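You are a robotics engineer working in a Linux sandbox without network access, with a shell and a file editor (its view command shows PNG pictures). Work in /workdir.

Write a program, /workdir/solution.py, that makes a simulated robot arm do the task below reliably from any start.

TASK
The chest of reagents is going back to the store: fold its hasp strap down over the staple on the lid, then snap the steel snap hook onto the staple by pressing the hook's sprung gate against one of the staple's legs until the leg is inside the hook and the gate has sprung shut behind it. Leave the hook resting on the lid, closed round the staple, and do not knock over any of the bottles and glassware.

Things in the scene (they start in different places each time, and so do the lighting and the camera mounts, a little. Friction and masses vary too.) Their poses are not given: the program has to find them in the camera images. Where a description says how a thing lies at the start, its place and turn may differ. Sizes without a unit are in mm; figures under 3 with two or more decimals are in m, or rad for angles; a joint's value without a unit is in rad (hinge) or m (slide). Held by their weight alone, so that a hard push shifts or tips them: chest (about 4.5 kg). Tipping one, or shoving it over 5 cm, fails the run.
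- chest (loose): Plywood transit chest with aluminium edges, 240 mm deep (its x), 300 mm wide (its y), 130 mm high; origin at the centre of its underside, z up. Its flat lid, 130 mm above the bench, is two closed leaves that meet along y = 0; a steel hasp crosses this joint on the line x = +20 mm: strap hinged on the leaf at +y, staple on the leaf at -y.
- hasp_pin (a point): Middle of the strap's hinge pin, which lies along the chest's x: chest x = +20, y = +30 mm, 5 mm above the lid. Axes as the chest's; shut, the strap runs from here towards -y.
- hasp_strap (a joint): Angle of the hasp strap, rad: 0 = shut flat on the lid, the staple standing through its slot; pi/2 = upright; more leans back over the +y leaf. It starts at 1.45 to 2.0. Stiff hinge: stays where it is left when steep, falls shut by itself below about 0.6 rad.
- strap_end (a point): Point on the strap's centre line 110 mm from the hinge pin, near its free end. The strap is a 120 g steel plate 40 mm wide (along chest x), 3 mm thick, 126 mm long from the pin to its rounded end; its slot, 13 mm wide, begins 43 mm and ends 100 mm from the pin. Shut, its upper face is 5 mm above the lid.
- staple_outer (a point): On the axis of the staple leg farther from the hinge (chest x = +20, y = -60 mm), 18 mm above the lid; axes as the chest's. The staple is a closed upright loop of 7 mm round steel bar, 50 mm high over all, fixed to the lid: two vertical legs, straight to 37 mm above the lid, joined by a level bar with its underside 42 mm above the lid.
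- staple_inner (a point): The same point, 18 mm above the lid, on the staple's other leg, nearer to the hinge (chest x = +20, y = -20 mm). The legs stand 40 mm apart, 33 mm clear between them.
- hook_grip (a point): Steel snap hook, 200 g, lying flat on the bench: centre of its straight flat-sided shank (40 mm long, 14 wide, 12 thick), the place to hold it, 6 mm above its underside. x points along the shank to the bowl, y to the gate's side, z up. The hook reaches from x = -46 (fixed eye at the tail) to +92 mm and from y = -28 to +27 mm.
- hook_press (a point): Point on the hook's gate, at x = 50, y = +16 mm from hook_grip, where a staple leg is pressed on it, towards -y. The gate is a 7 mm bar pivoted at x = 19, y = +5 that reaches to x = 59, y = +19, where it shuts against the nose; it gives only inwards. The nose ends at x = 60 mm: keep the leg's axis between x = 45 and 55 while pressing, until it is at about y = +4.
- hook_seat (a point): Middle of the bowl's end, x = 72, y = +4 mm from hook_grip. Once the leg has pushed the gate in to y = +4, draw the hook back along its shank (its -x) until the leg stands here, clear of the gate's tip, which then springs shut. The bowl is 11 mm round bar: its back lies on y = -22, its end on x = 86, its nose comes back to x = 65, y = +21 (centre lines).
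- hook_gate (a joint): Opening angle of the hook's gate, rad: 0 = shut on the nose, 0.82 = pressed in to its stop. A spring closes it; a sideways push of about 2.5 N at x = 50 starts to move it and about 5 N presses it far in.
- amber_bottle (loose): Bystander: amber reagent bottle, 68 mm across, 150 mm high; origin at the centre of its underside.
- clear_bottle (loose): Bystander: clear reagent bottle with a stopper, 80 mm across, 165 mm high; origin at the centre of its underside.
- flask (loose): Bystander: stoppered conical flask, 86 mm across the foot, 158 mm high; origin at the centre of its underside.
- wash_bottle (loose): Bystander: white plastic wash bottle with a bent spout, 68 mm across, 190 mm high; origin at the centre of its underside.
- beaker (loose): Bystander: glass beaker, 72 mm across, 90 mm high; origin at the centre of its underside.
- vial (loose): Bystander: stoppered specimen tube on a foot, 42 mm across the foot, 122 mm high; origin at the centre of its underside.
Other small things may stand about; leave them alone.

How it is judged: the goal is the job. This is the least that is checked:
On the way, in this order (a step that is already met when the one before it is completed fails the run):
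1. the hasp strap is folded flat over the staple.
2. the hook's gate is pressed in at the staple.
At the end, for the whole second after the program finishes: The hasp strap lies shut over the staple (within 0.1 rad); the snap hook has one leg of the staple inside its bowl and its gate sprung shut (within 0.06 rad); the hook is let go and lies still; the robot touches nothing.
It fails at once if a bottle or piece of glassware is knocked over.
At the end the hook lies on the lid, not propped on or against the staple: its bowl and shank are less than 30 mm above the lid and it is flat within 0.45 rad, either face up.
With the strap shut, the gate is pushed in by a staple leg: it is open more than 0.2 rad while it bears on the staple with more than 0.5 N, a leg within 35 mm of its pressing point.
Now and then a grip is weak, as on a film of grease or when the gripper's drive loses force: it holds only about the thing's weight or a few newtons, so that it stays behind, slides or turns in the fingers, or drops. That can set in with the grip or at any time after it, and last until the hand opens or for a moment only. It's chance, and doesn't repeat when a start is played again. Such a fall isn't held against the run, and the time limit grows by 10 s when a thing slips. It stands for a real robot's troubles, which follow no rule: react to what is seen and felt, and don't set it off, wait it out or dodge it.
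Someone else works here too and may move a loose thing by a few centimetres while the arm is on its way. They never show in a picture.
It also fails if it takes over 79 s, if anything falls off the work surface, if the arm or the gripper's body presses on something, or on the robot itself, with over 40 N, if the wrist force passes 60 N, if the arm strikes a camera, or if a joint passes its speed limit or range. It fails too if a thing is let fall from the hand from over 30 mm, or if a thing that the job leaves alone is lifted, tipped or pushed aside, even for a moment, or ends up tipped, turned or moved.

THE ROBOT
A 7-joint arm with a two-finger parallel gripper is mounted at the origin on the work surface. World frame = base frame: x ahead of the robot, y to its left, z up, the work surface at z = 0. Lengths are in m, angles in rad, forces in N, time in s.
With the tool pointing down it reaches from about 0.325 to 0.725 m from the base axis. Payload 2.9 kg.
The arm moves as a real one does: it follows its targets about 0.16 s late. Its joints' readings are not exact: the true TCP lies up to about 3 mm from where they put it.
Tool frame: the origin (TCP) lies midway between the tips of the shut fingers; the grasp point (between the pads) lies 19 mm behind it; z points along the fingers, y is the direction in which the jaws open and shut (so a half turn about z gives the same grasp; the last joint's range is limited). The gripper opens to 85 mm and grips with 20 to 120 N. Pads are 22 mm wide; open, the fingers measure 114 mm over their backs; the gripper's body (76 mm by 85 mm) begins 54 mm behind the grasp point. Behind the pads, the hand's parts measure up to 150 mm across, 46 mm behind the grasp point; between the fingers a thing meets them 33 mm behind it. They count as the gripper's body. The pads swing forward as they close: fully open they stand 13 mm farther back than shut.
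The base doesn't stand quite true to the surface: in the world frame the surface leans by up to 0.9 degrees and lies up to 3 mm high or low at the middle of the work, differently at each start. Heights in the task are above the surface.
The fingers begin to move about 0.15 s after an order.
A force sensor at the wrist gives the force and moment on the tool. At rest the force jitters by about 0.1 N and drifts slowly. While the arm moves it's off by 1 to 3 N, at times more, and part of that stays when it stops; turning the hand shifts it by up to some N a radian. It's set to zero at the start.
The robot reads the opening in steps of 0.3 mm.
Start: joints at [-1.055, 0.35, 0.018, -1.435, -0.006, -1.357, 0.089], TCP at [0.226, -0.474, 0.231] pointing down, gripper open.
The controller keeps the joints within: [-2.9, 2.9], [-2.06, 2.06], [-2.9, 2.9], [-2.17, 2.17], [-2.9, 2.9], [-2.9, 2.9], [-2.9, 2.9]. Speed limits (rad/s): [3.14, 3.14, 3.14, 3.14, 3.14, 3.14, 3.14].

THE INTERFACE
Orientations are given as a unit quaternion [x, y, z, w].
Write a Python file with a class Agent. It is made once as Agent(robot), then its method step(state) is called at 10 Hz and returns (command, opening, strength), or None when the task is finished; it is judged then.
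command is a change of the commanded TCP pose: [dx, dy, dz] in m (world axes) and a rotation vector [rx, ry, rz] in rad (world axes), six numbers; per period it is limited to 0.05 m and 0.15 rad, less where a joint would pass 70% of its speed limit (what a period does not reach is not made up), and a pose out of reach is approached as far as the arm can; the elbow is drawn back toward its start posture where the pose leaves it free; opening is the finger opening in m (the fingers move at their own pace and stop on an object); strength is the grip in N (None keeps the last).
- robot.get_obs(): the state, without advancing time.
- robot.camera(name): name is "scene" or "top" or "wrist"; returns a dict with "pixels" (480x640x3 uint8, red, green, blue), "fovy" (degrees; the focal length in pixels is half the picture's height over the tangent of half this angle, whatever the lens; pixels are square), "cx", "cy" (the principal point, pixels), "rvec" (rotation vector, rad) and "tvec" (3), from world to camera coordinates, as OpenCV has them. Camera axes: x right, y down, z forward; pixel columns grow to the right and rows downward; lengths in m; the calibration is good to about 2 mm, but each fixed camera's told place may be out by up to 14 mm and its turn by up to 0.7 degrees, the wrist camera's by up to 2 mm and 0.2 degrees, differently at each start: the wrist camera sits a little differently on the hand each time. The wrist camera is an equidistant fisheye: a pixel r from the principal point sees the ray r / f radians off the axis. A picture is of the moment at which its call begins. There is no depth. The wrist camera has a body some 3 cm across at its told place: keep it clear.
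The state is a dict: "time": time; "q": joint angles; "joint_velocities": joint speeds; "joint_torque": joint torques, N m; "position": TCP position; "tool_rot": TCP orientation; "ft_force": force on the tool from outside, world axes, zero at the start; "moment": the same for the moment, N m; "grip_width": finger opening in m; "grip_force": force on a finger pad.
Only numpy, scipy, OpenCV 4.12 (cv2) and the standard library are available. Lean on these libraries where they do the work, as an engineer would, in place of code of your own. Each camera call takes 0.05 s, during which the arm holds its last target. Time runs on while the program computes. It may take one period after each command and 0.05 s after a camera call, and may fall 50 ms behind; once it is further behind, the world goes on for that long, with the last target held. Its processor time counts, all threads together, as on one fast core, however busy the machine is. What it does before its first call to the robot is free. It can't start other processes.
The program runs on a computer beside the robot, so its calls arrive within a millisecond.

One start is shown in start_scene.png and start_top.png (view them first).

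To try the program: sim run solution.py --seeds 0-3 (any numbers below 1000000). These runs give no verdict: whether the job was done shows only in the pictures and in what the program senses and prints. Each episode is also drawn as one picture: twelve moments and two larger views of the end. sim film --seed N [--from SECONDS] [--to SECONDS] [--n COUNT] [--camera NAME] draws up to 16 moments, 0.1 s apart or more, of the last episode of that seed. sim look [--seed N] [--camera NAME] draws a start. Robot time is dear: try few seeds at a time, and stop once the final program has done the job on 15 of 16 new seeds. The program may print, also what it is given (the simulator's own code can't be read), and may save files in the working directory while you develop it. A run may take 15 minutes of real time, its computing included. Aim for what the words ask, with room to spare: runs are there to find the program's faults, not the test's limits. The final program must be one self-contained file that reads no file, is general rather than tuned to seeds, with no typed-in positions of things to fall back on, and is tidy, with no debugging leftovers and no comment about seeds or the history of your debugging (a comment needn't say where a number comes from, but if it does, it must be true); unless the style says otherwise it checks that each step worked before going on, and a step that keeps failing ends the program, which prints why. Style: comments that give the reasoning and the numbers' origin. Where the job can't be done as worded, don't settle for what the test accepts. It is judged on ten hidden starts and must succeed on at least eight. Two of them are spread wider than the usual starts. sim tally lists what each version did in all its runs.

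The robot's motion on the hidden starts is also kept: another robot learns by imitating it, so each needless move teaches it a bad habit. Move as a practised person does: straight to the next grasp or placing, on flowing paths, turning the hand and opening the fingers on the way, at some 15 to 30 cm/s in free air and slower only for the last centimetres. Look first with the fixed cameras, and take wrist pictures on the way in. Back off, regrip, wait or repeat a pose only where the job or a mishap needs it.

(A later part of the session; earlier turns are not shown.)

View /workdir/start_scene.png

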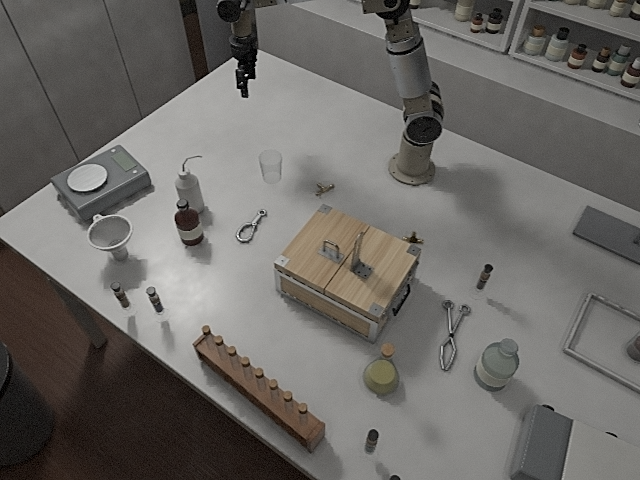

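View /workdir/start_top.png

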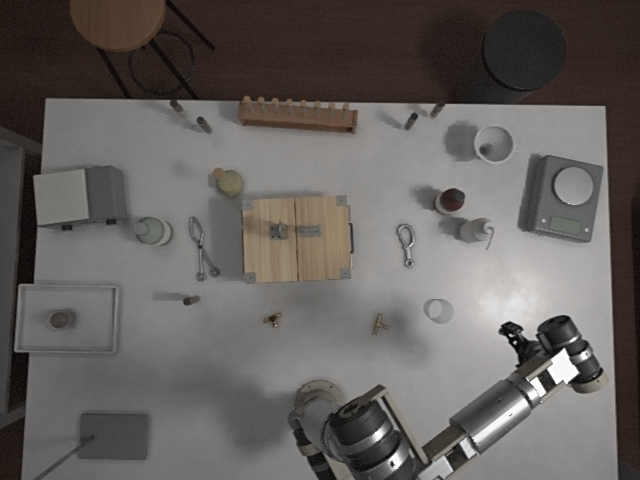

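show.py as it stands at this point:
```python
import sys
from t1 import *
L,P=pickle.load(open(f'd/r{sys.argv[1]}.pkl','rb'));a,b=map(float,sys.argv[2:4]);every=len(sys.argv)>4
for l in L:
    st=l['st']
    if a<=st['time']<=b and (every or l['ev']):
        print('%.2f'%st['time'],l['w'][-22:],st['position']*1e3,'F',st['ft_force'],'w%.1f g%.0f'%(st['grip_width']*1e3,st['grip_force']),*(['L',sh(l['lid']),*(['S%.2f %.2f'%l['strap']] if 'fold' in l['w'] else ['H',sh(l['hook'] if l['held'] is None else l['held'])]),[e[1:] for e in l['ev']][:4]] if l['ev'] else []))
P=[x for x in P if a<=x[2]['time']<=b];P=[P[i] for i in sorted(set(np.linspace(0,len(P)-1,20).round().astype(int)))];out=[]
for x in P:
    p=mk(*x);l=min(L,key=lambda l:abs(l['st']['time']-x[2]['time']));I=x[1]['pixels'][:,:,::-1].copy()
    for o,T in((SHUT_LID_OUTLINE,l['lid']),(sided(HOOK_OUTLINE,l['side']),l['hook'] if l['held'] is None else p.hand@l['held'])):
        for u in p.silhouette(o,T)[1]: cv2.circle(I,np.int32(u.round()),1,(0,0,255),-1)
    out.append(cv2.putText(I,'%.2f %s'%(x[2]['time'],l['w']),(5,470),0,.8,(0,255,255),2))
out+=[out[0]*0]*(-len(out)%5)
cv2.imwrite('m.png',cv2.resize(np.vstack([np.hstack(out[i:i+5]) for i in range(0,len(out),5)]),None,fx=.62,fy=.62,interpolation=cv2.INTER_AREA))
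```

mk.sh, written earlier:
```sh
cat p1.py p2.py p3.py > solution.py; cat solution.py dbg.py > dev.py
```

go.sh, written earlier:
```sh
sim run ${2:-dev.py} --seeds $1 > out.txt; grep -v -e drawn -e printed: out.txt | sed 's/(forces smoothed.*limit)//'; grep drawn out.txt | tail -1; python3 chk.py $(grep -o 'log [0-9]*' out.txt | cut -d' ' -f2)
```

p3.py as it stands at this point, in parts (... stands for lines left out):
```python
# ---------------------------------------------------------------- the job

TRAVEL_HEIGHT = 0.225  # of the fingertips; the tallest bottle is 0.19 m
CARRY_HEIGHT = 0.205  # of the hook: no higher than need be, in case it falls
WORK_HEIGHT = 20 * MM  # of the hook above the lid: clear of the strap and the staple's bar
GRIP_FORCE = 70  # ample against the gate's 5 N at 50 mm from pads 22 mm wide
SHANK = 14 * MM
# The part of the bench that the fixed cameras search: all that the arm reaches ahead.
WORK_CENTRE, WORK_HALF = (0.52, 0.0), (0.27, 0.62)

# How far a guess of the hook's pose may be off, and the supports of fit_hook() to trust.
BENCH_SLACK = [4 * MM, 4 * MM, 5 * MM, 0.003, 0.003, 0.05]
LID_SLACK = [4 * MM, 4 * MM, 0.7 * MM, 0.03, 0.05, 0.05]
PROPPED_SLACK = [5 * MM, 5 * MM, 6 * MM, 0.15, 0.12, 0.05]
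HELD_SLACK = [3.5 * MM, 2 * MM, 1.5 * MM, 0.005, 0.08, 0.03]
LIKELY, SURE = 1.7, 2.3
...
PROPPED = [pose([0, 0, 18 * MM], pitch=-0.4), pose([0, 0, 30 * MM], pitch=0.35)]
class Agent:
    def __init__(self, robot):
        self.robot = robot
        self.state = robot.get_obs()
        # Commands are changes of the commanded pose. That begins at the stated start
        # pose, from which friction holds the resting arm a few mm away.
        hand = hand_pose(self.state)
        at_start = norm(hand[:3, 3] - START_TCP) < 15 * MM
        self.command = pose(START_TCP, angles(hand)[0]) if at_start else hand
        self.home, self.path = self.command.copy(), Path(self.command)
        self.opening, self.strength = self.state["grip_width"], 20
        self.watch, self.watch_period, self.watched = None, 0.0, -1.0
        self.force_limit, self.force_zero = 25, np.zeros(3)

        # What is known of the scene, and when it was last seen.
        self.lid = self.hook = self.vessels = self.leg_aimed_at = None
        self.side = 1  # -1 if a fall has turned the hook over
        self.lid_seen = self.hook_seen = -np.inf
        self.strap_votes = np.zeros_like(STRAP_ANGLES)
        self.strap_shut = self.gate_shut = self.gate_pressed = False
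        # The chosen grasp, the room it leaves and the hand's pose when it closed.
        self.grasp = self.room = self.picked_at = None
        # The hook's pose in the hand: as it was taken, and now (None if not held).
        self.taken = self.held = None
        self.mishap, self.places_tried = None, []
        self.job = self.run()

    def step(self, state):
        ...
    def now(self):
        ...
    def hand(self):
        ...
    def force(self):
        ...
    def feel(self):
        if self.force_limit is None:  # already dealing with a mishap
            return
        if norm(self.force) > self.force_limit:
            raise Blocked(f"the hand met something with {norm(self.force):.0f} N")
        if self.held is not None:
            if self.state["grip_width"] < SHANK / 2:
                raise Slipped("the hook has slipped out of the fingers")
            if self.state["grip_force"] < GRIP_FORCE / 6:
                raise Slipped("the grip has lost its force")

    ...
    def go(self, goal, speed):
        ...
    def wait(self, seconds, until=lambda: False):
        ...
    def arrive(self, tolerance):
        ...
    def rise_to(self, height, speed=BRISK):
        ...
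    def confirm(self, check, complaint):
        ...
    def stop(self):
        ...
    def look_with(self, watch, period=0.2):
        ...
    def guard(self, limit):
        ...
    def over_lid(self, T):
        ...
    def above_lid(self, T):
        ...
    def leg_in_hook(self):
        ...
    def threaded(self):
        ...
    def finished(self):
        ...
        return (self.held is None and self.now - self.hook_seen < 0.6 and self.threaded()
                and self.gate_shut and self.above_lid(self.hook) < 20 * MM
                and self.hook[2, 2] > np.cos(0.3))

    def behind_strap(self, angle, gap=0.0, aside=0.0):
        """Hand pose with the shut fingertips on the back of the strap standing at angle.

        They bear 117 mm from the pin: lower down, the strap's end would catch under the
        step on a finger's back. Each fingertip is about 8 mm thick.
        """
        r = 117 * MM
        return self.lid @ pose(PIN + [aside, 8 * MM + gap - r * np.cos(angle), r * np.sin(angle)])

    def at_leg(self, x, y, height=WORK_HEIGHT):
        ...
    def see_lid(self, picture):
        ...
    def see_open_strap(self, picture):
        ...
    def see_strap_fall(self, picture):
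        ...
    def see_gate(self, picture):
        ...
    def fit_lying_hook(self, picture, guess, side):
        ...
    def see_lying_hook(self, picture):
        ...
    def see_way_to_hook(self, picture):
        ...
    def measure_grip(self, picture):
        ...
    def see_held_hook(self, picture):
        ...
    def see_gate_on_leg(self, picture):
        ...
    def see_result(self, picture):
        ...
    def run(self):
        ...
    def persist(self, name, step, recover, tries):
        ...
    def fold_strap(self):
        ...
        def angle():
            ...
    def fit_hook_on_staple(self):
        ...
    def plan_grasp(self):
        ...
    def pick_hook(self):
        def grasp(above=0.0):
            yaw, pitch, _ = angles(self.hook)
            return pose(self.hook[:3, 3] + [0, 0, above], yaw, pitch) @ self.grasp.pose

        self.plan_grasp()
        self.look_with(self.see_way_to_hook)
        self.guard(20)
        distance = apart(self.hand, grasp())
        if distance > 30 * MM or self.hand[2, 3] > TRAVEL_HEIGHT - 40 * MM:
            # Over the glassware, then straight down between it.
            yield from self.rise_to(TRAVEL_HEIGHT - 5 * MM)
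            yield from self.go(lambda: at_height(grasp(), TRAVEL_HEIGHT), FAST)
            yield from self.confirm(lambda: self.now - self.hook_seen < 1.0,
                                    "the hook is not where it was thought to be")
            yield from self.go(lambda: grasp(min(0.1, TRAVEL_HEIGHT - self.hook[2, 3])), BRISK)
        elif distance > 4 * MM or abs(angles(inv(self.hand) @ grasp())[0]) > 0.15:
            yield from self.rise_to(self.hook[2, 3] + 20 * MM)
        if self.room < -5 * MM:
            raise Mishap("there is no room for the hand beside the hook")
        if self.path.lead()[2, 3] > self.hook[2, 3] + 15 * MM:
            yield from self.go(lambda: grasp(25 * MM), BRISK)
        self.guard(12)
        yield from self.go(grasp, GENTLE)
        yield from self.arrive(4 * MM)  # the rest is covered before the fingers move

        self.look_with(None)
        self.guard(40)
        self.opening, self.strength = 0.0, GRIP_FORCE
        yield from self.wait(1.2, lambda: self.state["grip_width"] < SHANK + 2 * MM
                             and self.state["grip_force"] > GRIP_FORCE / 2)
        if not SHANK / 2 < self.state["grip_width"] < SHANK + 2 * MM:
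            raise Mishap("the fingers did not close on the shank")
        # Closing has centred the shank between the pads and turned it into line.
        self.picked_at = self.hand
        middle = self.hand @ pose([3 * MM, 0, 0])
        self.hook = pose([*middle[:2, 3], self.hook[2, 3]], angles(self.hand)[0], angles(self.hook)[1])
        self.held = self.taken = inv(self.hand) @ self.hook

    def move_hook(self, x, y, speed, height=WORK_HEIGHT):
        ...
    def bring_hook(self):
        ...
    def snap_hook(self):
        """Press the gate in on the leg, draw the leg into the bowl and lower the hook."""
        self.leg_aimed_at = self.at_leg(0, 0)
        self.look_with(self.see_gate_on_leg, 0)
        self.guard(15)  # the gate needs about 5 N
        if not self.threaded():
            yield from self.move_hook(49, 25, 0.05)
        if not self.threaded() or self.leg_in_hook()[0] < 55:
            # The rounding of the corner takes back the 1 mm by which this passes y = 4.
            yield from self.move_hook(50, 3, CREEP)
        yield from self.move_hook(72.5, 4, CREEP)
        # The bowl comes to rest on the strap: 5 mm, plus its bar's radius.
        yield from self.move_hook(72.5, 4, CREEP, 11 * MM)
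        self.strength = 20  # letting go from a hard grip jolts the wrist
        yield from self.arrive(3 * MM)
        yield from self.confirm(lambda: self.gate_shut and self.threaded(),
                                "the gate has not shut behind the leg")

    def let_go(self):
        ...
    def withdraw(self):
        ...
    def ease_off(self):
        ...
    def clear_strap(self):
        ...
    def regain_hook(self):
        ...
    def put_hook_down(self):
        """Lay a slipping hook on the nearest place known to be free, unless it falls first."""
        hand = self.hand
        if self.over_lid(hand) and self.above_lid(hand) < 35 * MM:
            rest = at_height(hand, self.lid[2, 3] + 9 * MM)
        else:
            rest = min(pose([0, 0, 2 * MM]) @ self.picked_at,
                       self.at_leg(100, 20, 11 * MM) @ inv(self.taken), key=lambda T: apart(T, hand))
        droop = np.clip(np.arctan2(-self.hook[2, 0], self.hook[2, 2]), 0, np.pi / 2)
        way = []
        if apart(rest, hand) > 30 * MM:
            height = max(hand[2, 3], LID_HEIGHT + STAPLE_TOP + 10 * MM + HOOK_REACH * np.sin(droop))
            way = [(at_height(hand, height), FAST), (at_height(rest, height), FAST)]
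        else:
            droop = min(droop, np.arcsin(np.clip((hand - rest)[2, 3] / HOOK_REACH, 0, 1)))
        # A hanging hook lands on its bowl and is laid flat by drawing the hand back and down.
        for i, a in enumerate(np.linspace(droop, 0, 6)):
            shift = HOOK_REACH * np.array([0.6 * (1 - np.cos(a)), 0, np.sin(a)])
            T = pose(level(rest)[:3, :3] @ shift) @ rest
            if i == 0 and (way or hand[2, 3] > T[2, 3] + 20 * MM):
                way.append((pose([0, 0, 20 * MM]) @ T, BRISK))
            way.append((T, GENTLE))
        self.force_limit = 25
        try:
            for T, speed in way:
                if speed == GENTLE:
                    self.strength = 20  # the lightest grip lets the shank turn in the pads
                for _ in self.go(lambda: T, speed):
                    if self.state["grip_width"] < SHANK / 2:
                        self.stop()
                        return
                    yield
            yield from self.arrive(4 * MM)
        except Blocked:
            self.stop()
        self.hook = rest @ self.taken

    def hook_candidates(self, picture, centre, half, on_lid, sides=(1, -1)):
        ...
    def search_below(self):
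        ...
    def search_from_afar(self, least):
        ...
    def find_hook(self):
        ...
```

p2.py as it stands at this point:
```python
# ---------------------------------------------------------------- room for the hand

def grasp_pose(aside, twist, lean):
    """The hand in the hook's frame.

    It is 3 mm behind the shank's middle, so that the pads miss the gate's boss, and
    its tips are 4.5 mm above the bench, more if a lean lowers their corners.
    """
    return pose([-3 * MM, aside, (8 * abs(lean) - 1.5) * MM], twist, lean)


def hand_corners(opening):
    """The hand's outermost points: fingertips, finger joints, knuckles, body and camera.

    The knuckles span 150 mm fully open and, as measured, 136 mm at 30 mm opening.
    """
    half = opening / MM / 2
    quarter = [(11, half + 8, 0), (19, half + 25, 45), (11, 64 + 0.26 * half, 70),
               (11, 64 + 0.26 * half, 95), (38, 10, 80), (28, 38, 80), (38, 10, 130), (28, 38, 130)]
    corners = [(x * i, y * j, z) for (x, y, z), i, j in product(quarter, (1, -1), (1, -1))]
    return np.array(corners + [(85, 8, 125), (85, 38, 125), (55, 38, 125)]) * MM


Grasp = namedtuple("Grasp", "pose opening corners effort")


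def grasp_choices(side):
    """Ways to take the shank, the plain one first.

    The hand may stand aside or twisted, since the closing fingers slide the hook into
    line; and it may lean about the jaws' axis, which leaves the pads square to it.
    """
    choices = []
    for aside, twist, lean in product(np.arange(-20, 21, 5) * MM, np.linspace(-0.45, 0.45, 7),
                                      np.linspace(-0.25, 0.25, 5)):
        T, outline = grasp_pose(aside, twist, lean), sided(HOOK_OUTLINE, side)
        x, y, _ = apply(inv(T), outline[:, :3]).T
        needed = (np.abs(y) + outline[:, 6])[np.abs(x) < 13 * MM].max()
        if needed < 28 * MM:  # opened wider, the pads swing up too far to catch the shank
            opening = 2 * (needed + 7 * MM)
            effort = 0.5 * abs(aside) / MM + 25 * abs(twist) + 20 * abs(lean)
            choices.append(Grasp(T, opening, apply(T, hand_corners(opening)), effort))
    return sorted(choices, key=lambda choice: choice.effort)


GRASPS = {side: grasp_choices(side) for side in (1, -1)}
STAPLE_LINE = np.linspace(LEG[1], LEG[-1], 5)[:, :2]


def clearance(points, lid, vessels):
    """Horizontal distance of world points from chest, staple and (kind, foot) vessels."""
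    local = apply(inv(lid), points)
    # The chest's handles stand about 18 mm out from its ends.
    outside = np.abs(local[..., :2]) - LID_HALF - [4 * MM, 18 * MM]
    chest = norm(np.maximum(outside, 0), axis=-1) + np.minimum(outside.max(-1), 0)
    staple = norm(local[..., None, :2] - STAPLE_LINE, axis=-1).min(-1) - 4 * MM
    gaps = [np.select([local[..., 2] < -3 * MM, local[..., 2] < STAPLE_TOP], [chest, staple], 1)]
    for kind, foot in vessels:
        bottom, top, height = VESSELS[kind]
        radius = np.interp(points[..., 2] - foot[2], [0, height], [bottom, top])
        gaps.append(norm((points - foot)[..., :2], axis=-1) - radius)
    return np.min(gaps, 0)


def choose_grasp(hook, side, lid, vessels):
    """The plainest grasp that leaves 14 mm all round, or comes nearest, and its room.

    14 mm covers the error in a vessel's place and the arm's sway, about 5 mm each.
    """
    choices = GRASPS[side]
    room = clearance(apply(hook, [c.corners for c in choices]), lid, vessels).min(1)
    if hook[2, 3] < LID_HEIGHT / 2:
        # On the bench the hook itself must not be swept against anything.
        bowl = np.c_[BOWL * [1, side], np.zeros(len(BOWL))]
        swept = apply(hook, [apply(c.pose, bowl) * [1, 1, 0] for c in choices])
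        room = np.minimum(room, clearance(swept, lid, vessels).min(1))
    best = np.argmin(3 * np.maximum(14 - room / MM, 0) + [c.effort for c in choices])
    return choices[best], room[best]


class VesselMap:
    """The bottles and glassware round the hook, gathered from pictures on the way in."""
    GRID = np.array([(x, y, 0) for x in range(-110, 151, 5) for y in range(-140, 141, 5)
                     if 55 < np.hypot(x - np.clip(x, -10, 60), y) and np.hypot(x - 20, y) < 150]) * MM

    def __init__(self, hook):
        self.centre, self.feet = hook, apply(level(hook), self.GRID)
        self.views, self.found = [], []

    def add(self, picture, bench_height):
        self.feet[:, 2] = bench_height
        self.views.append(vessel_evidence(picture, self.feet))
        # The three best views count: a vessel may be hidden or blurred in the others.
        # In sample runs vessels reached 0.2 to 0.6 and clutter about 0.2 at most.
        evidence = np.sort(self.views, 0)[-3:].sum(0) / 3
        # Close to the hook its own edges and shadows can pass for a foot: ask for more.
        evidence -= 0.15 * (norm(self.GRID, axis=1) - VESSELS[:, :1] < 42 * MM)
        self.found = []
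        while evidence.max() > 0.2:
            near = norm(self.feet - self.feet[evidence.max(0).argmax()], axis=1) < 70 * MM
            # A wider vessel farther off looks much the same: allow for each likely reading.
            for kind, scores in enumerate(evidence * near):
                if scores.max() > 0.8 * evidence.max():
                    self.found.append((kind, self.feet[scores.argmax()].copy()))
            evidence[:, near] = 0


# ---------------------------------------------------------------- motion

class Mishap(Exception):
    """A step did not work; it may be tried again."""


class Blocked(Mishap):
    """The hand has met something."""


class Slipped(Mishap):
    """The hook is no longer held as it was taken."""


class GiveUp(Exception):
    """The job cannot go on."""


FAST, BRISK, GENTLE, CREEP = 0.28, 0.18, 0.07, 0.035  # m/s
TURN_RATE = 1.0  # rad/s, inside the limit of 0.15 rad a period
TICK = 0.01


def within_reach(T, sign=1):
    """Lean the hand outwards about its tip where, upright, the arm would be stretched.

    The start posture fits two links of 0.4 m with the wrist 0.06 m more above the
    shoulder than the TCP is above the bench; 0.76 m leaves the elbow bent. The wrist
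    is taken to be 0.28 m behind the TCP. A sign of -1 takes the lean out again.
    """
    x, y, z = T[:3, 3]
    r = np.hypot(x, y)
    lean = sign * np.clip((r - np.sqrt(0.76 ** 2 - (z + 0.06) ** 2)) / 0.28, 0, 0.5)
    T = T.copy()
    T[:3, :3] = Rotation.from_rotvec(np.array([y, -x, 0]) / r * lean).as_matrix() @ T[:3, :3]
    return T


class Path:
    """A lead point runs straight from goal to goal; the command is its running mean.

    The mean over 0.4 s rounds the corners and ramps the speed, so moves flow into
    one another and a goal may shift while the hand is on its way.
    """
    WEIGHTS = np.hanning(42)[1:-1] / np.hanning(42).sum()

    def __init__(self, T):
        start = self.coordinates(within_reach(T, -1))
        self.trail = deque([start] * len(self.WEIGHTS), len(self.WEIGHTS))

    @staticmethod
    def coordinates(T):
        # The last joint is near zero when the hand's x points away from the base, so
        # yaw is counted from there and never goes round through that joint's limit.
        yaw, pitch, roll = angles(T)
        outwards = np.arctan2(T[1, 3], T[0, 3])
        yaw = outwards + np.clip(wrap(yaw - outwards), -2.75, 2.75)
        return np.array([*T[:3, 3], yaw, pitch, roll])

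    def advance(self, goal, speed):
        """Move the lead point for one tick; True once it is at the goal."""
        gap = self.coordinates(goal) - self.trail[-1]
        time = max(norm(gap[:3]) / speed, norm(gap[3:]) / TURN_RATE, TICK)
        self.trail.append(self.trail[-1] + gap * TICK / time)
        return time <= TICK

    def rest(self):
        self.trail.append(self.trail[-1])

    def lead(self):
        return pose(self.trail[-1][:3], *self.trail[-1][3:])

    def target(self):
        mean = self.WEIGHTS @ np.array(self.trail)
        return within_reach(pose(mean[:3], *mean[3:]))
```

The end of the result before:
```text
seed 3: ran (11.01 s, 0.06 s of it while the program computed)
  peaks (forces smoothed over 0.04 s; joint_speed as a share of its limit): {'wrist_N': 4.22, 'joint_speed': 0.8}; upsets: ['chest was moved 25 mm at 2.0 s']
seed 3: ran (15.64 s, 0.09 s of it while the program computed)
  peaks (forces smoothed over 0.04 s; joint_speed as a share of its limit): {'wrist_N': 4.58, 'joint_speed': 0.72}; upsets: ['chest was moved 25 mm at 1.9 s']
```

```bash
cd /workdir; python3 - <<'E'
s=open('p3.py').read()
s=s.replace('''        self.opening, self.strength = 0.0, GRIP_FORCE
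        yield from self.wait(1.2, lambda: self.state["grip_width"] < SHANK + 2 * MM
                             and self.state["grip_force"] > GRIP_FORCE / 2)
''','''        # Close lightly, then tighten: meeting the shank at full force jolts the wrist.
        self.opening, self.strength = 0.0, LIGHT_GRIP
        yield from self.wait(1.2, lambda: self.state["grip_width"] < SHANK + 2 * MM
                             and self.state["grip_force"] > LIGHT_GRIP / 2)
        self.strength = FIRM_GRIP
''').replace("GRIP_FORCE / 6","LIGHT_GRIP / 3").replace("GRIP_FORCE = 70 ","LIGHT_GRIP = 20  # the gripper's least\nFIRM_GRIP = 60 ")
s=s.replace("        self.strength = 20  # letting go from a hard grip jolts the wrist\n","").replace("self.strength = 20  # the lightest grip lets","self.strength = LIGHT_GRIP  # lets").replace('self.state["grip_width"], 20','self.state["grip_width"], LIGHT_GRIP')
open('p3.py','w').write(s)
E
sh mk.sh; sh go.sh 3,12,13,22,38,43
```

```text
seed 3: stopped at 8.99 s: joint 7 passed its speed limit (8.99 s)
  peaks : {'wrist_N': 3.13, 'joint_speed': 1.18}; upsets: ['chest was moved 25 mm at 1.9 s']
seed 12: ran (16.6 s, 0.05 s of it while the program computed)
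  peaks : {'wrist_N': 18.39, 'joint_speed': 0.33}
    Done: the strap is shut and the hook lies closed round the staple.
    log 6452 cpu max 0.09 grasp [0.0, -0.0, 0.0, 19.61] leg [73.  3.] z 7
seed 13: ran (15.75 s, 0.05 s of it while the program computed)
  peaks : {'wrist_N': 4.79, 'joint_speed': 0.39}; upsets: ['chest was moved 32 mm at 2.5 s']
    Done: the strap is shut and the hook lies closed round the staple.
    log 26773 cpu max 0.10 grasp [0.0, -0.0, 0.0, 13.94] leg [73.  3.] z 7
seed 22: ran (14.15 s)
  peaks : {'wrist_N': 4.86, 'joint_speed': 0.49}
    Done: the strap is shut and the hook lies closed round the staple.
    log 24850 cpu max 0.08 grasp [0.0, -0.0, 0.0, 21.09] leg [73.  5.] z 7
seed 38: ran (29.45 s, 0.25 s of it while the program computed)
  peaks : {'wrist_N': 2.59, 'joint_speed': 0.18}; upsets: ['chest was moved 34 mm at 2.1 s']
    6.2 s, folding the strap: the strap did not fall shut.
    13.4 s, folding the strap: the strap did not fall shut.
    20.6 s, folding the strap: the strap did not fall shut.
    27.9 s, folding the strap: the strap did not fall shut.
    Giving up: folding the strap failed 4 times.
    log 24020 cpu max 0.03 grasp None leg [ 38. 253.] z -120
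seed 43: ran (16.5 s)
  peaks : {'wrist_N': 4.39, 'joint_speed': 0.46}
    Done: the strap is shut and the hook lies closed round the staple.
    log 1638 cpu max 0.09 grasp [0.0, -0.0, -0.12, 16.7] leg [74.  3.] z 7
6 run
seed 43 drawn, picture: /workdir/pics/film_34_43.png
6452 kind 0 at [59.5 92.5] moved [1. 2.] kind 1 at [ 59.4 102.5] moved [1. 2.] {'fold_': 18, 'pick_': 4, 'bring': 6, 'snap_': 5, 'let_g': 2, 'withd': 1, '': 0}
26773 kind 0 at [ 37.1 107. ] moved [2. 0.] kind 2 at [ 37.1 117. ] moved [-1. -1.] {'fold_': 3, 'pick_': 3, 'bring': 6, 'snap_': 5, 'let_g': 2, 'withd': 1, '': 1}
24850 kind 0 at [  40.8 -113.6] moved [ 0. -5.] {'fold_': 3, 'pick_': 2, 'bring': 7, 'snap_': 5, 'let_g': 2, 'withd': 1, '': 0}
1638 kind 1 at [ 44.8 100.1] moved [2. 2.] {'fold_': 2, 'pick_': 2, 'bring': 5, 'snap_': 4, 'let_g': 2, 'withd': 2, '': 1}
```

```bash
cd /workdir; python3 show.py 6452 3 4.4 1| cut -c1-170; python3 show.py 24020 1 8 | cut -c1-190
```

View /workdir/m.png

```text
3.10 persist.fold_strap.go [565.7 139.1 254.5] F [-1.6 -0.7 -0.8] w0.0 g0
3.20 persist.fold_strap.go [579.9 151.7 255. ] F [ 0.7  1.6 -0.4] w0.0 g0 L [591.7  80.8 129.9] [-0.2 -0.4  0.6] S1.57 0.43 [(0.98, 101)]
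3.35 persist.fold_strap.go [597.9 145.3 254.3] F [0.4 0.4 0.1] w0.0 g0
3.45 persist.fold_strap.go [604.7 136.  254.2] F [-0.1  0.3  0.3] w0.0 g0 L [592.1  80.7 129.5] [-0.2 -0.5  0.7] S1.57 0.43 [(1.0, 92)]
3.60 persist.fold_strap.go [609.3 117.1 253.1] F [-0.5  0.3 -0.4] w0.0 g0
3.70 persist.fold_strap.go [610.3 102.9 252.5] F [-1.7 -0.4  6.6] w0.0 g3 L [592.7  80.1 129.3] [-0.1 -0.6  0.8] S1.57 0.43 [(1.0, 93)]
3.85 persist.fold_strap.go [610.9  77.4 248.8] F [-8.7 -1.8 15.3] w-0.0 g8
3.95 persist.fold_strap.go [611.2  59.5 242.9] F [-8.8 -5.1 14.7] w-0.0 g7 L [593.5  79.9 129.2] [-0.1 -0.5  0.9] S1.57 0.43 [(0.98, 94)]
4.10 ersist.fold_strap.wait [611.4  41.9 233.7] F [-7.6 -5.5 11.8] w-0.0 g5 L [593.7  79.9 129.2] [-0.  -0.5  0.8] S1.57 0.43 [(0.98, 94)]
4.25 ersist.fold_strap.wait [613.1  29.8 223.7] F [-0.1 -1.2  2.4] w-0.0 g1 L [594.   79.9 129.1] [-0.1 -0.5  0.8] S1.57 0.43 [(1.0, 93)]
4.40 .fold_strap.rise_to.go [612.8  24.9 209.2] F [-0.5 -1.1 -0. ] w0.0 g0 L [594.   80.3 129.1] [-0.1 -0.6  0.4] S1.57 0.43 [(0.97, 92)]
1.95 persist.fold_strap.go [ 426.2 -112.5  246.7] F [-0.5 -0.1  0.2] w0.0 g0 L [568.  58. 130.] [20.1  0.   0. ] S0.00 0.00 [(0.76, 78), (1.0, 79)]
2.20 persist.fold_strap.go [460.3 -52.1 249.3] F [0.1 1.2 0.2] w0.0 g0 L [560.7  11.9 129.2] [20.3 -0.4 -0.2] S1.80 0.18 [(0.09, 91), (0.95, 95)]
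2.45 persist.fold_strap.go [492.9   6.6 251.6] F [ 0.8  0.4 -0.4] w0.0 g0 L [559.7  11.7 128.2] [20.2 -0.4  0.3] S1.80 0.45 [(0.95, 101)]
2.70 persist.fold_strap.go [508.9  28.9 251.3] F [0.3 0.1 0.2] w0.0 g0 L [559.5  11.8 128.1] [20.2 -0.4  0.3] S1.80 0.75 [(0.96, 119)]
2.95 persist.fold_strap.go [506.2  63.1 249.7] F [0.5 0.1 0.1] w0.0 g0 L [558.7  12.1 128.3] [20.2 -0.4  0.6] S1.80 0.91 [(0.94, 109)]
3.20 persist.fold_strap.go [521.5 102.9 248.6] F [-0.1  1.3  0.2] w0.0 g0 L [557.8  13.  129.5] [20.1  0.1  0.4] S1.80 0.91 [(0.91, 96)]
3.45 persist.fold_strap.go [546.8  94.4 248.5] F [ 0.5 -0.1 -0.5] w0.0 g0 L [558.   13.3 127.9] [20.  -0.7  0.5] S1.80 0.91 [(0.98, 90)]
3.70 persist.fold_strap.go [560.4  64.6 250.4] F [0.6 0.4 0.3] w0.0 g0 L [559.   12.8 126.9] [20.1 -0.6  0.3] S1.80 0.91 [(0.97, 90)]
3.95 persist.fold_strap.go [570.2  30.4 247. ] F [ 0.4  0.2 -0.7] w0.0 g0 L [559.9  11.8 127.7] [20.2 -0.5  0.8] S1.80 0.91 [(0.96, 94)]
4.20 persist.fold_strap.go [581.9   5.8 234.9] F [-0.1  0.4 -0.1] w0.0 g0 L [560.4  11.4 128.2] [20.2 -0.4  0.7] S1.80 0.91 [(0.97, 92)]
4.35 ersist.fold_strap.wait [588.3 -10.9 225.1] F [0.3 1.1 0.9] w0.0 g0 L [560.5  11.5 128.4] [20.3 -0.3  0.5] S1.80 0.91 [(0.98, 92)]
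4.50 ersist.fold_strap.wait [593.5 -26.2 213.3] F [0.5 0.3 0.5] w0.0 g0 L [560.6  11.7 128.5] [20.3 -0.3  0.3] S1.80 0.91 [(0.88, 92)]
4.65 .fold_strap.rise_to.go [598.2 -35.1 202.1] F [-0.3 -0.2  0.1] w0.0 g0 L [560.7  11.7 128.2] [20.3 -0.2  0.2] S1.80 0.91 [(0.82, 91)]
4.80 .fold_strap.rise_to.go [601.2 -40.1 194.2] F [ 0. -0.  0.] w0.0 g0 L [560.8  11.3 128.3] [20.2 -0.2  0.4] S1.80 0.91 [(0.86, 91)]
4.95 .fold_strap.rise_to.go [601.2 -43.8 191.6] F [ 0.1  0.  -0. ] w0.0 g0 L [560.8  11.5 128.2] [20.2 -0.3  0.2] S1.80 0.91 [(0.88, 92)]
5.10 old_strap.confirm.wait [601.1 -43.7 194.9] F [-0.3 -0.3 -0.6] w0.0 g0 L [560.8  11.5 128.1] [20.2 -0.3  0.2] S1.80 0.91 [(0.85, 92)]
5.25 old_strap.confirm.wait [601.3 -43.1 201.9] F [-0.4  0.4 -0.3] w0.0 g0 L [560.7  12.  127.9] [20.2 -0.5  0.1] S1.80 0.91 [(0.86, 92)]
5.40 old_strap.confirm.wait [601.5 -42.8 211.1] F [ 0.1 -0.2  0.4] w0.0 g0 L [560.7  11.8 128.1] [20.2 -0.4  0.3] S1.80 0.91 [(0.88, 94)]
5.55 old_strap.confirm.wait [601.6 -42.6 217.4] F [-0.   0.3  0. ] w0.0 g0 L [560.8  11.8 128.3] [20.2 -0.4  0.3] S1.80 0.91 [(0.87, 94)]
5.70 old_strap.confirm.wait [601.4 -42.7 219.3] F [ 0.2  0.5 -0.1] w0.0 g0 L [560.8  11.9 128.2] [20.3 -0.4  0.2] S1.80 0.91 [(0.86, 94)]
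5.85 old_strap.confirm.wait [601.4 -42.6 220. ] F [ 0.   0.5 -0.1] w0.0 g0 L [560.8  12.  128.3] [20.3 -0.4  0.2] S1.80 0.91 [(0.86, 94)]
6.00 old_strap.confirm.wait [601.4 -42.7 220.4] F [ 0.2  0.7 -0.2] w0.0 g0 L [560.8  12.  128.3] [20.3 -0.5  0.2] S1.80 0.91 [(0.85, 94)]
6.15 persist.ease_off.wait [601.4 -42.7 220.8] F [ 0.   0.6 -0.1] w0.0 g0 L [561.   11.8 128. ] [20.3 -0.4  0.4] H [ 563. -290.    6.] [0. 0. 0.] [(0.81, 94)]
6.60 clear_strap.rise_to.go [601.5 -41.6 222.2] F [ 0.2  0.  -0.1] w0.0 g0 L [561.1  11.8 128.3] [20.3 -0.3  0.3] H [ 563. -290.    6.] [0. 0. 0.] [(0.85, 94)]
6.85 persist.clear_strap.go [601.6 -40.  229.7] F [ 0.1  0.3 -1.3] w0.0 g0 L [560.9  12.1 128.2] [20.3 -0.5  0.2] H [ 563. -290.    6.] [0. 0. 0.] [(0.88, 96)]
7.10 persist.clear_strap.go [599.3 -41.4 259.1] F [ 0.4 -0.5  0.3] w0.0 g0 L [560.9  12.4 128.3] [20.3 -0.5  0.2] H [ 563. -290.    6.] [0. 0. 0.] [(0.93, 101)]
7.35 persist.fold_strap.go [577.  -26.9 280. ] F [-0.1 -0.5  0.6] w0.0 g0 L [560.6  12.5 128.4] [20.3 -0.6  0.2] S0.00 0.00 [(1.0, 107)]
7.60 ersist.fold_strap.wait [542.2  -1.5 281.4] F [0.2 0.1 0.2] w0.0 g0 L [560.3  12.2 128.6] [20.3 -0.6  0.2] S1.83 0.30 [(0.98, 114)]
7.85 ersist.fold_strap.wait [519.8  18.  265.4] F [ 0.8 -0.4 -0.2] w0.0 g0 L [559.9  11.7 128.4] [20.3 -0.5  0.3] S1.81 0.59 [(0.96, 114)]
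```

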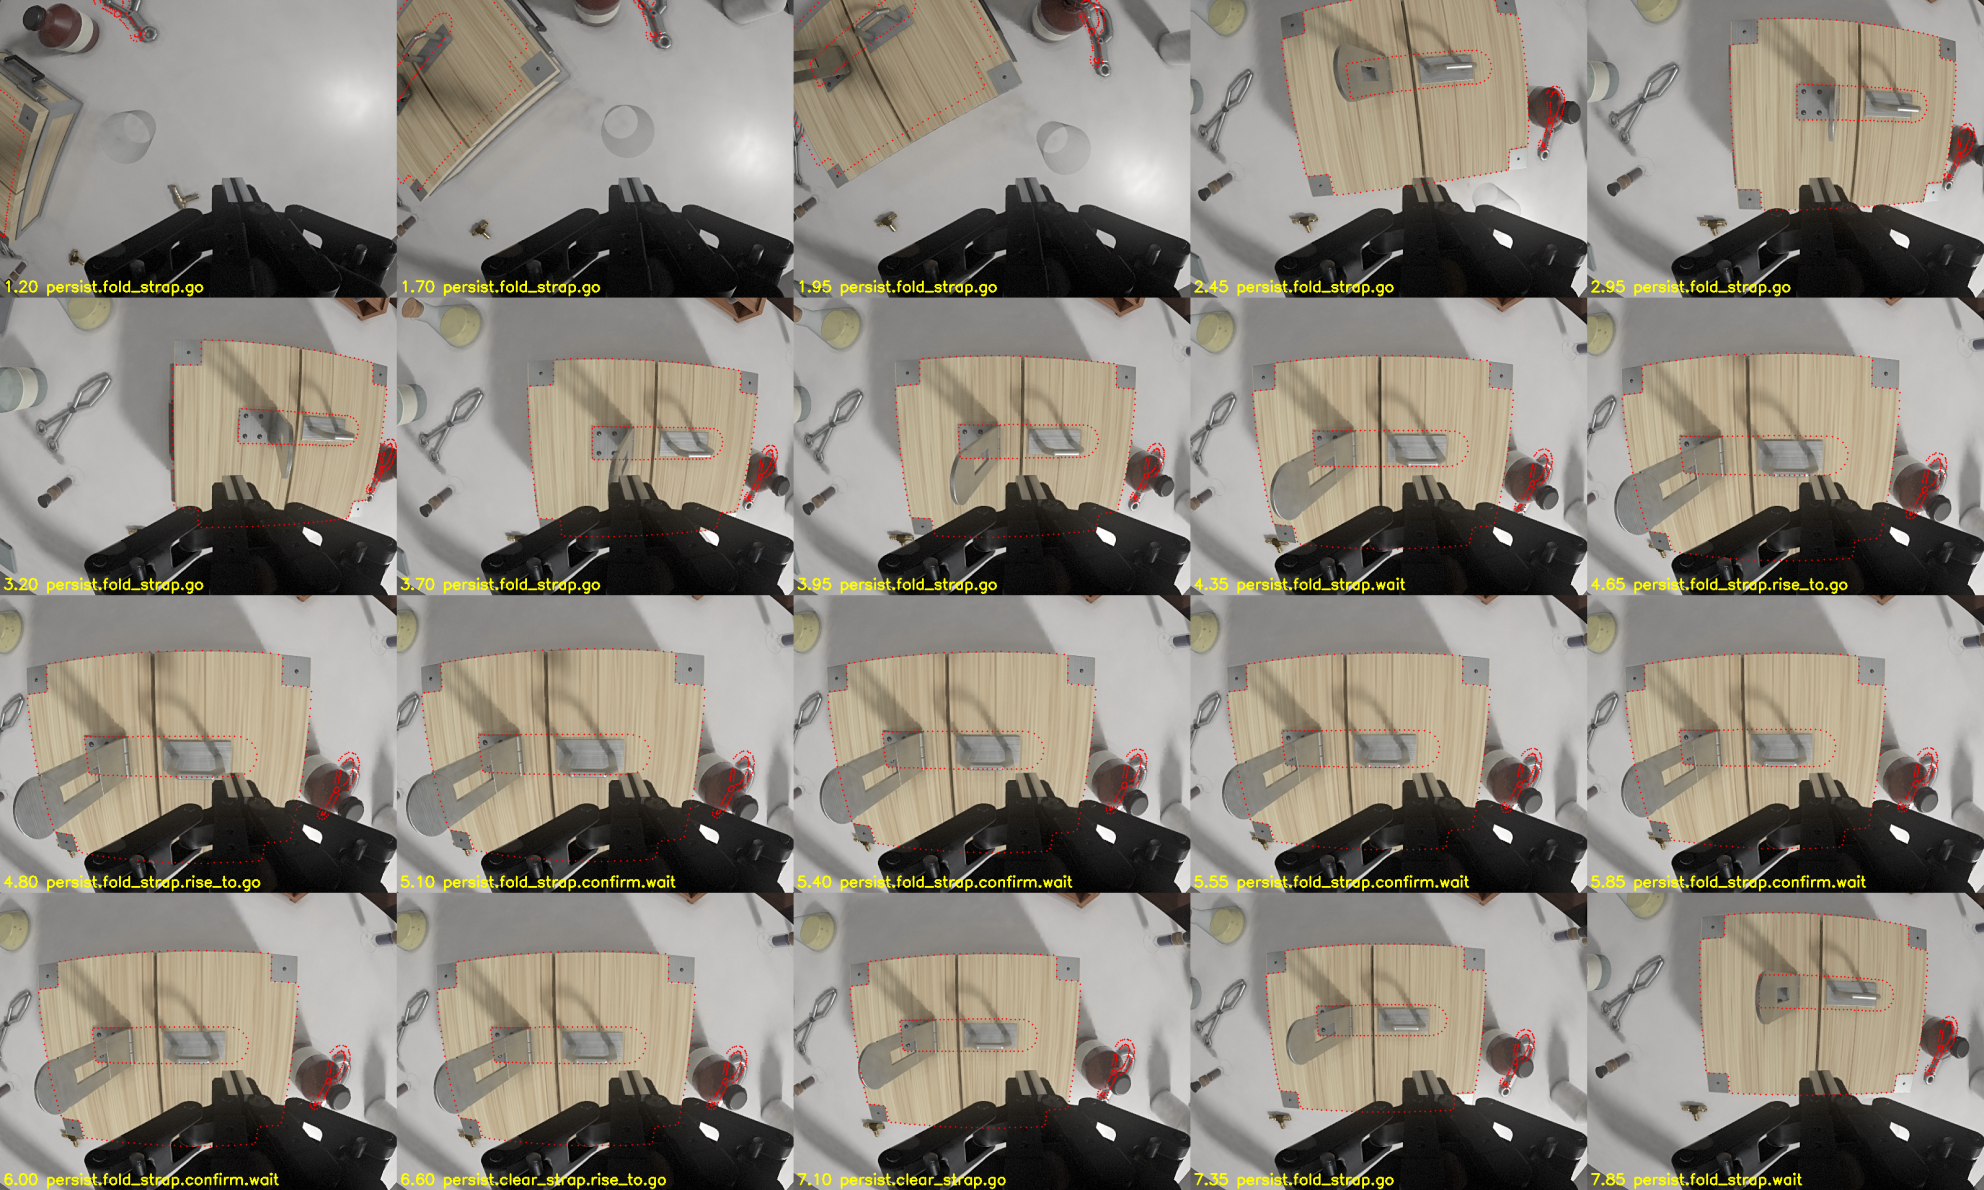

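```bash
cd /workdir; python3 - <<'E'
s=open('p3.py').read()
a=s.index("        They bear 117");b=s.index("        return self.lid @ pose(PIN")
s=s[:a]+'''        On a steep strap they bear 104 mm from the pin: in trials they rode over its end
        from 112 mm on. Lower down they move out, to stay above the staple. Each
        fingertip is about 8 mm thick.
        """
        r = np.interp(angle, [0.5, 1.1], [115, 104]) * MM
'''+s[b:]
a=s.index("        # Close lightly");b=s.index("        yield from self.wait(1.2")
s=s[:a]+'''        # At their own pace the fingers would flick the hook into line, and stopping it
        # kicks the last joint past its speed limit. So close in ever smaller steps.
        self.strength = LIGHT_GRIP
        while self.opening > SHANK - 2 * MM:
            self.opening -= np.interp(self.opening, [17 * MM, 30 * MM], [0.015, 0.06]) * TICK
            self.path.rest()
            yield
        self.opening = 0.0
'''+s[b:]
s=s.replace("self.arrive(4 * MM)  # the rest is covered before the fingers move","self.arrive(6 * MM)  # the rest is covered before the fingers touch")
open('p3.py','w').write(s)
s=open('p2.py').read()
s=s.replace("np.linspace(-0.45, 0.45, 7)","np.linspace(-0.3, 0.3, 7)").replace("25 * abs(twist)","40 * abs(twist)")
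open('p2.py','w').write(s)
E
sh mk.sh; sh go.sh 3,38,12,2,1; python3 show.py 6883 8.2 10 1 | cut -c1-90
```

```text
seed 3: ran (17.4 s)
  peaks : {'wrist_N': 4.91, 'joint_speed': 0.31}; upsets: ['chest was moved 25 mm at 1.9 s']
    Done: the strap is shut and the hook lies closed round the staple.
    log 6883 cpu max 0.08 grasp [-5.0, 0.3, -0.25, 14.79] leg [73.  4.] z 7
seed 38: ran (15.4 s)
  peaks : {'wrist_N': 4.39, 'joint_speed': 0.39}; upsets: ['chest was moved 34 mm at 2.0 s']
    Done: the strap is shut and the hook lies closed round the staple.
    log 24020 cpu max 0.11 grasp [0.0, 0.0, 0.0, 14.12] leg [73.  5.] z 7
seed 12: ran (16.85 s)
  peaks : {'wrist_N': 4.38, 'joint_speed': 0.37}
    Done: the strap is shut and the hook lies closed round the staple.
    log 6452 cpu max 0.08 grasp [0.0, 0.0, 0.0, 19.35] leg [73.  2.] z 8
seed 2: ran (19.25 s)
  peaks : {'wrist_N': 4.88, 'joint_speed': 0.44}; upsets: ['chest was moved 19 mm at 13.7 s']
    13.8 s, fitting the hook: the chest moved as the hook came up to the staple.
    Done: the strap is shut and the hook lies closed round the staple.
    log 9407 cpu max 0.10 grasp [-10.0, 0.2, -0.25, 14.04] leg [73.  1.] z 6
seed 1: ran (16.45 s)
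  peaks : {'wrist_N': 5.12, 'joint_speed': 0.33}
    Done: the strap is shut and the hook lies closed round the staple.
    log 31457 cpu max 0.11 grasp [0.0, 0.0, 0.0, 40.64] leg [73.  4.] z 7
5 run
seed 38 drawn, picture: /workdir/pics/film_39_38.png
6883 kind 1 at [38.7 94.7] moved [1. 1.] {'fold_': 6, 'pick_': 4, 'bring': 5, 'snap_': 5, 'let_g': 1, 'withd': 2, '': 1}
24020 kind 0 at [47. 98.] moved [ -6. -13.] kind 1 at [ 51.9 103. ] moved [-11.  -8.] {'fold_': 3, 'pick_': 5, 'bring': 4, 'snap_': 5, 'let_g': 2, 'withd': 2, '': 1}
6452 kind 0 at [59.7 93.1] moved [2. 0.] kind 1 at [ 59.7 103.1] moved [ 0. -1.] {'fold_': 2, 'pick_': 2, 'bring': 4, 'snap_': 4, 'let_g': 3, 'withd': 2, '': 1}
9407 kind 0 at [ 24.7 106.1] moved [-1.  1.] kind 1 at [ 21.7 116.9] moved [2. 1.] {'fold_': 3, 'pick_': 5, 'bring': 5, 'snap_': 4, 'ease_': 3, 'let_g': 3, 'withd': 1, '': 0}
31457 kind 0 at [142.2 -53.7] moved [-4.  8.] kind 1 at [147.2 -53.7] moved [-3. -2.] kind 2 at [147.2 -53.7] moved [-2. -1.] {'fold_': 3, 'pick_': 3, 'bring': 4, 'snap_': 4, 'let_g': 2, 'withd': 2, '': 0}
8.20 .pick_hook.arrive.wait [458.5 431.2  17.6] F [-0.4 -0.3 -0.5] w44.5 g0
8.30 .pick_hook.arrive.wait [460.7 428.2  10.6] F [ 0.3 -0.7 -0.1] w44.5 g0 L [487.1  39.9
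8.45 ok_on_staple.pick_hook [459.4 430.    5.4] F [ 0.2  0.1 -0.4] w44.5 g0
8.55 ok_on_staple.pick_hook [458.2 430.3   3.9] F [ 0.2 -0.  -0.7] w44.5 g0
8.65 ok_on_staple.pick_hook [457.2 430.2   3. ] F [ 0.3  0.3 -0.5] w39.5 g0
8.75 ok_on_staple.pick_hook [456.4 430.    2.3] F [ 0.4  1.  -0.6] w33.3 g0
8.85 ok_on_staple.pick_hook [455.7 429.4   1.7] F [ 0.2  0.4 -0.6] w27.6 g0
8.95 ok_on_staple.pick_hook [456.1 430.    2.1] F [ 0.4  0.2 -0.3] w22.9 g0
9.05 ok_on_staple.pick_hook [456.6 430.3   2.5] F [ 0.2  0.5 -0.7] w19.9 g0
9.15 ok_on_staple.pick_hook [456.8 430.6   2.7] F [ 0.2 -0.5 -0.4] w17.8 g2
9.25 ok_on_staple.pick_hook [457.  430.4   2.8] F [ 0.1 -0.3 -0.6] w16.0 g2
9.35 _staple.pick_hook.wait [457.2 430.7   2.9] F [-0.2 -0.3 -0.9] w14.6 g2
9.45 .bring_hook.rise_to.go [457.2 431.1   3. ] F [-0.3 -0.1 -0.2] w13.4 g15
9.55 .bring_hook.rise_to.go [457.2 431.4   3.2] F [ 0.1  0.3 -1.3] w11.6 g60 L [487.1  39.
9.70 .bring_hook.rise_to.go [457.  431.6   3.5] F [ 0.2  0.3 -2.2] w11.6 g60
9.80 .bring_hook.rise_to.go [455.3 429.7   7.8] F [-0.8 -0.2 -4.7] w11.6 g60 L [487.1  39.
9.95 .bring_hook.rise_to.go [456.9 430.4  31.5] F [ 0.1  0.1 -3.8] w11.6 g60
```

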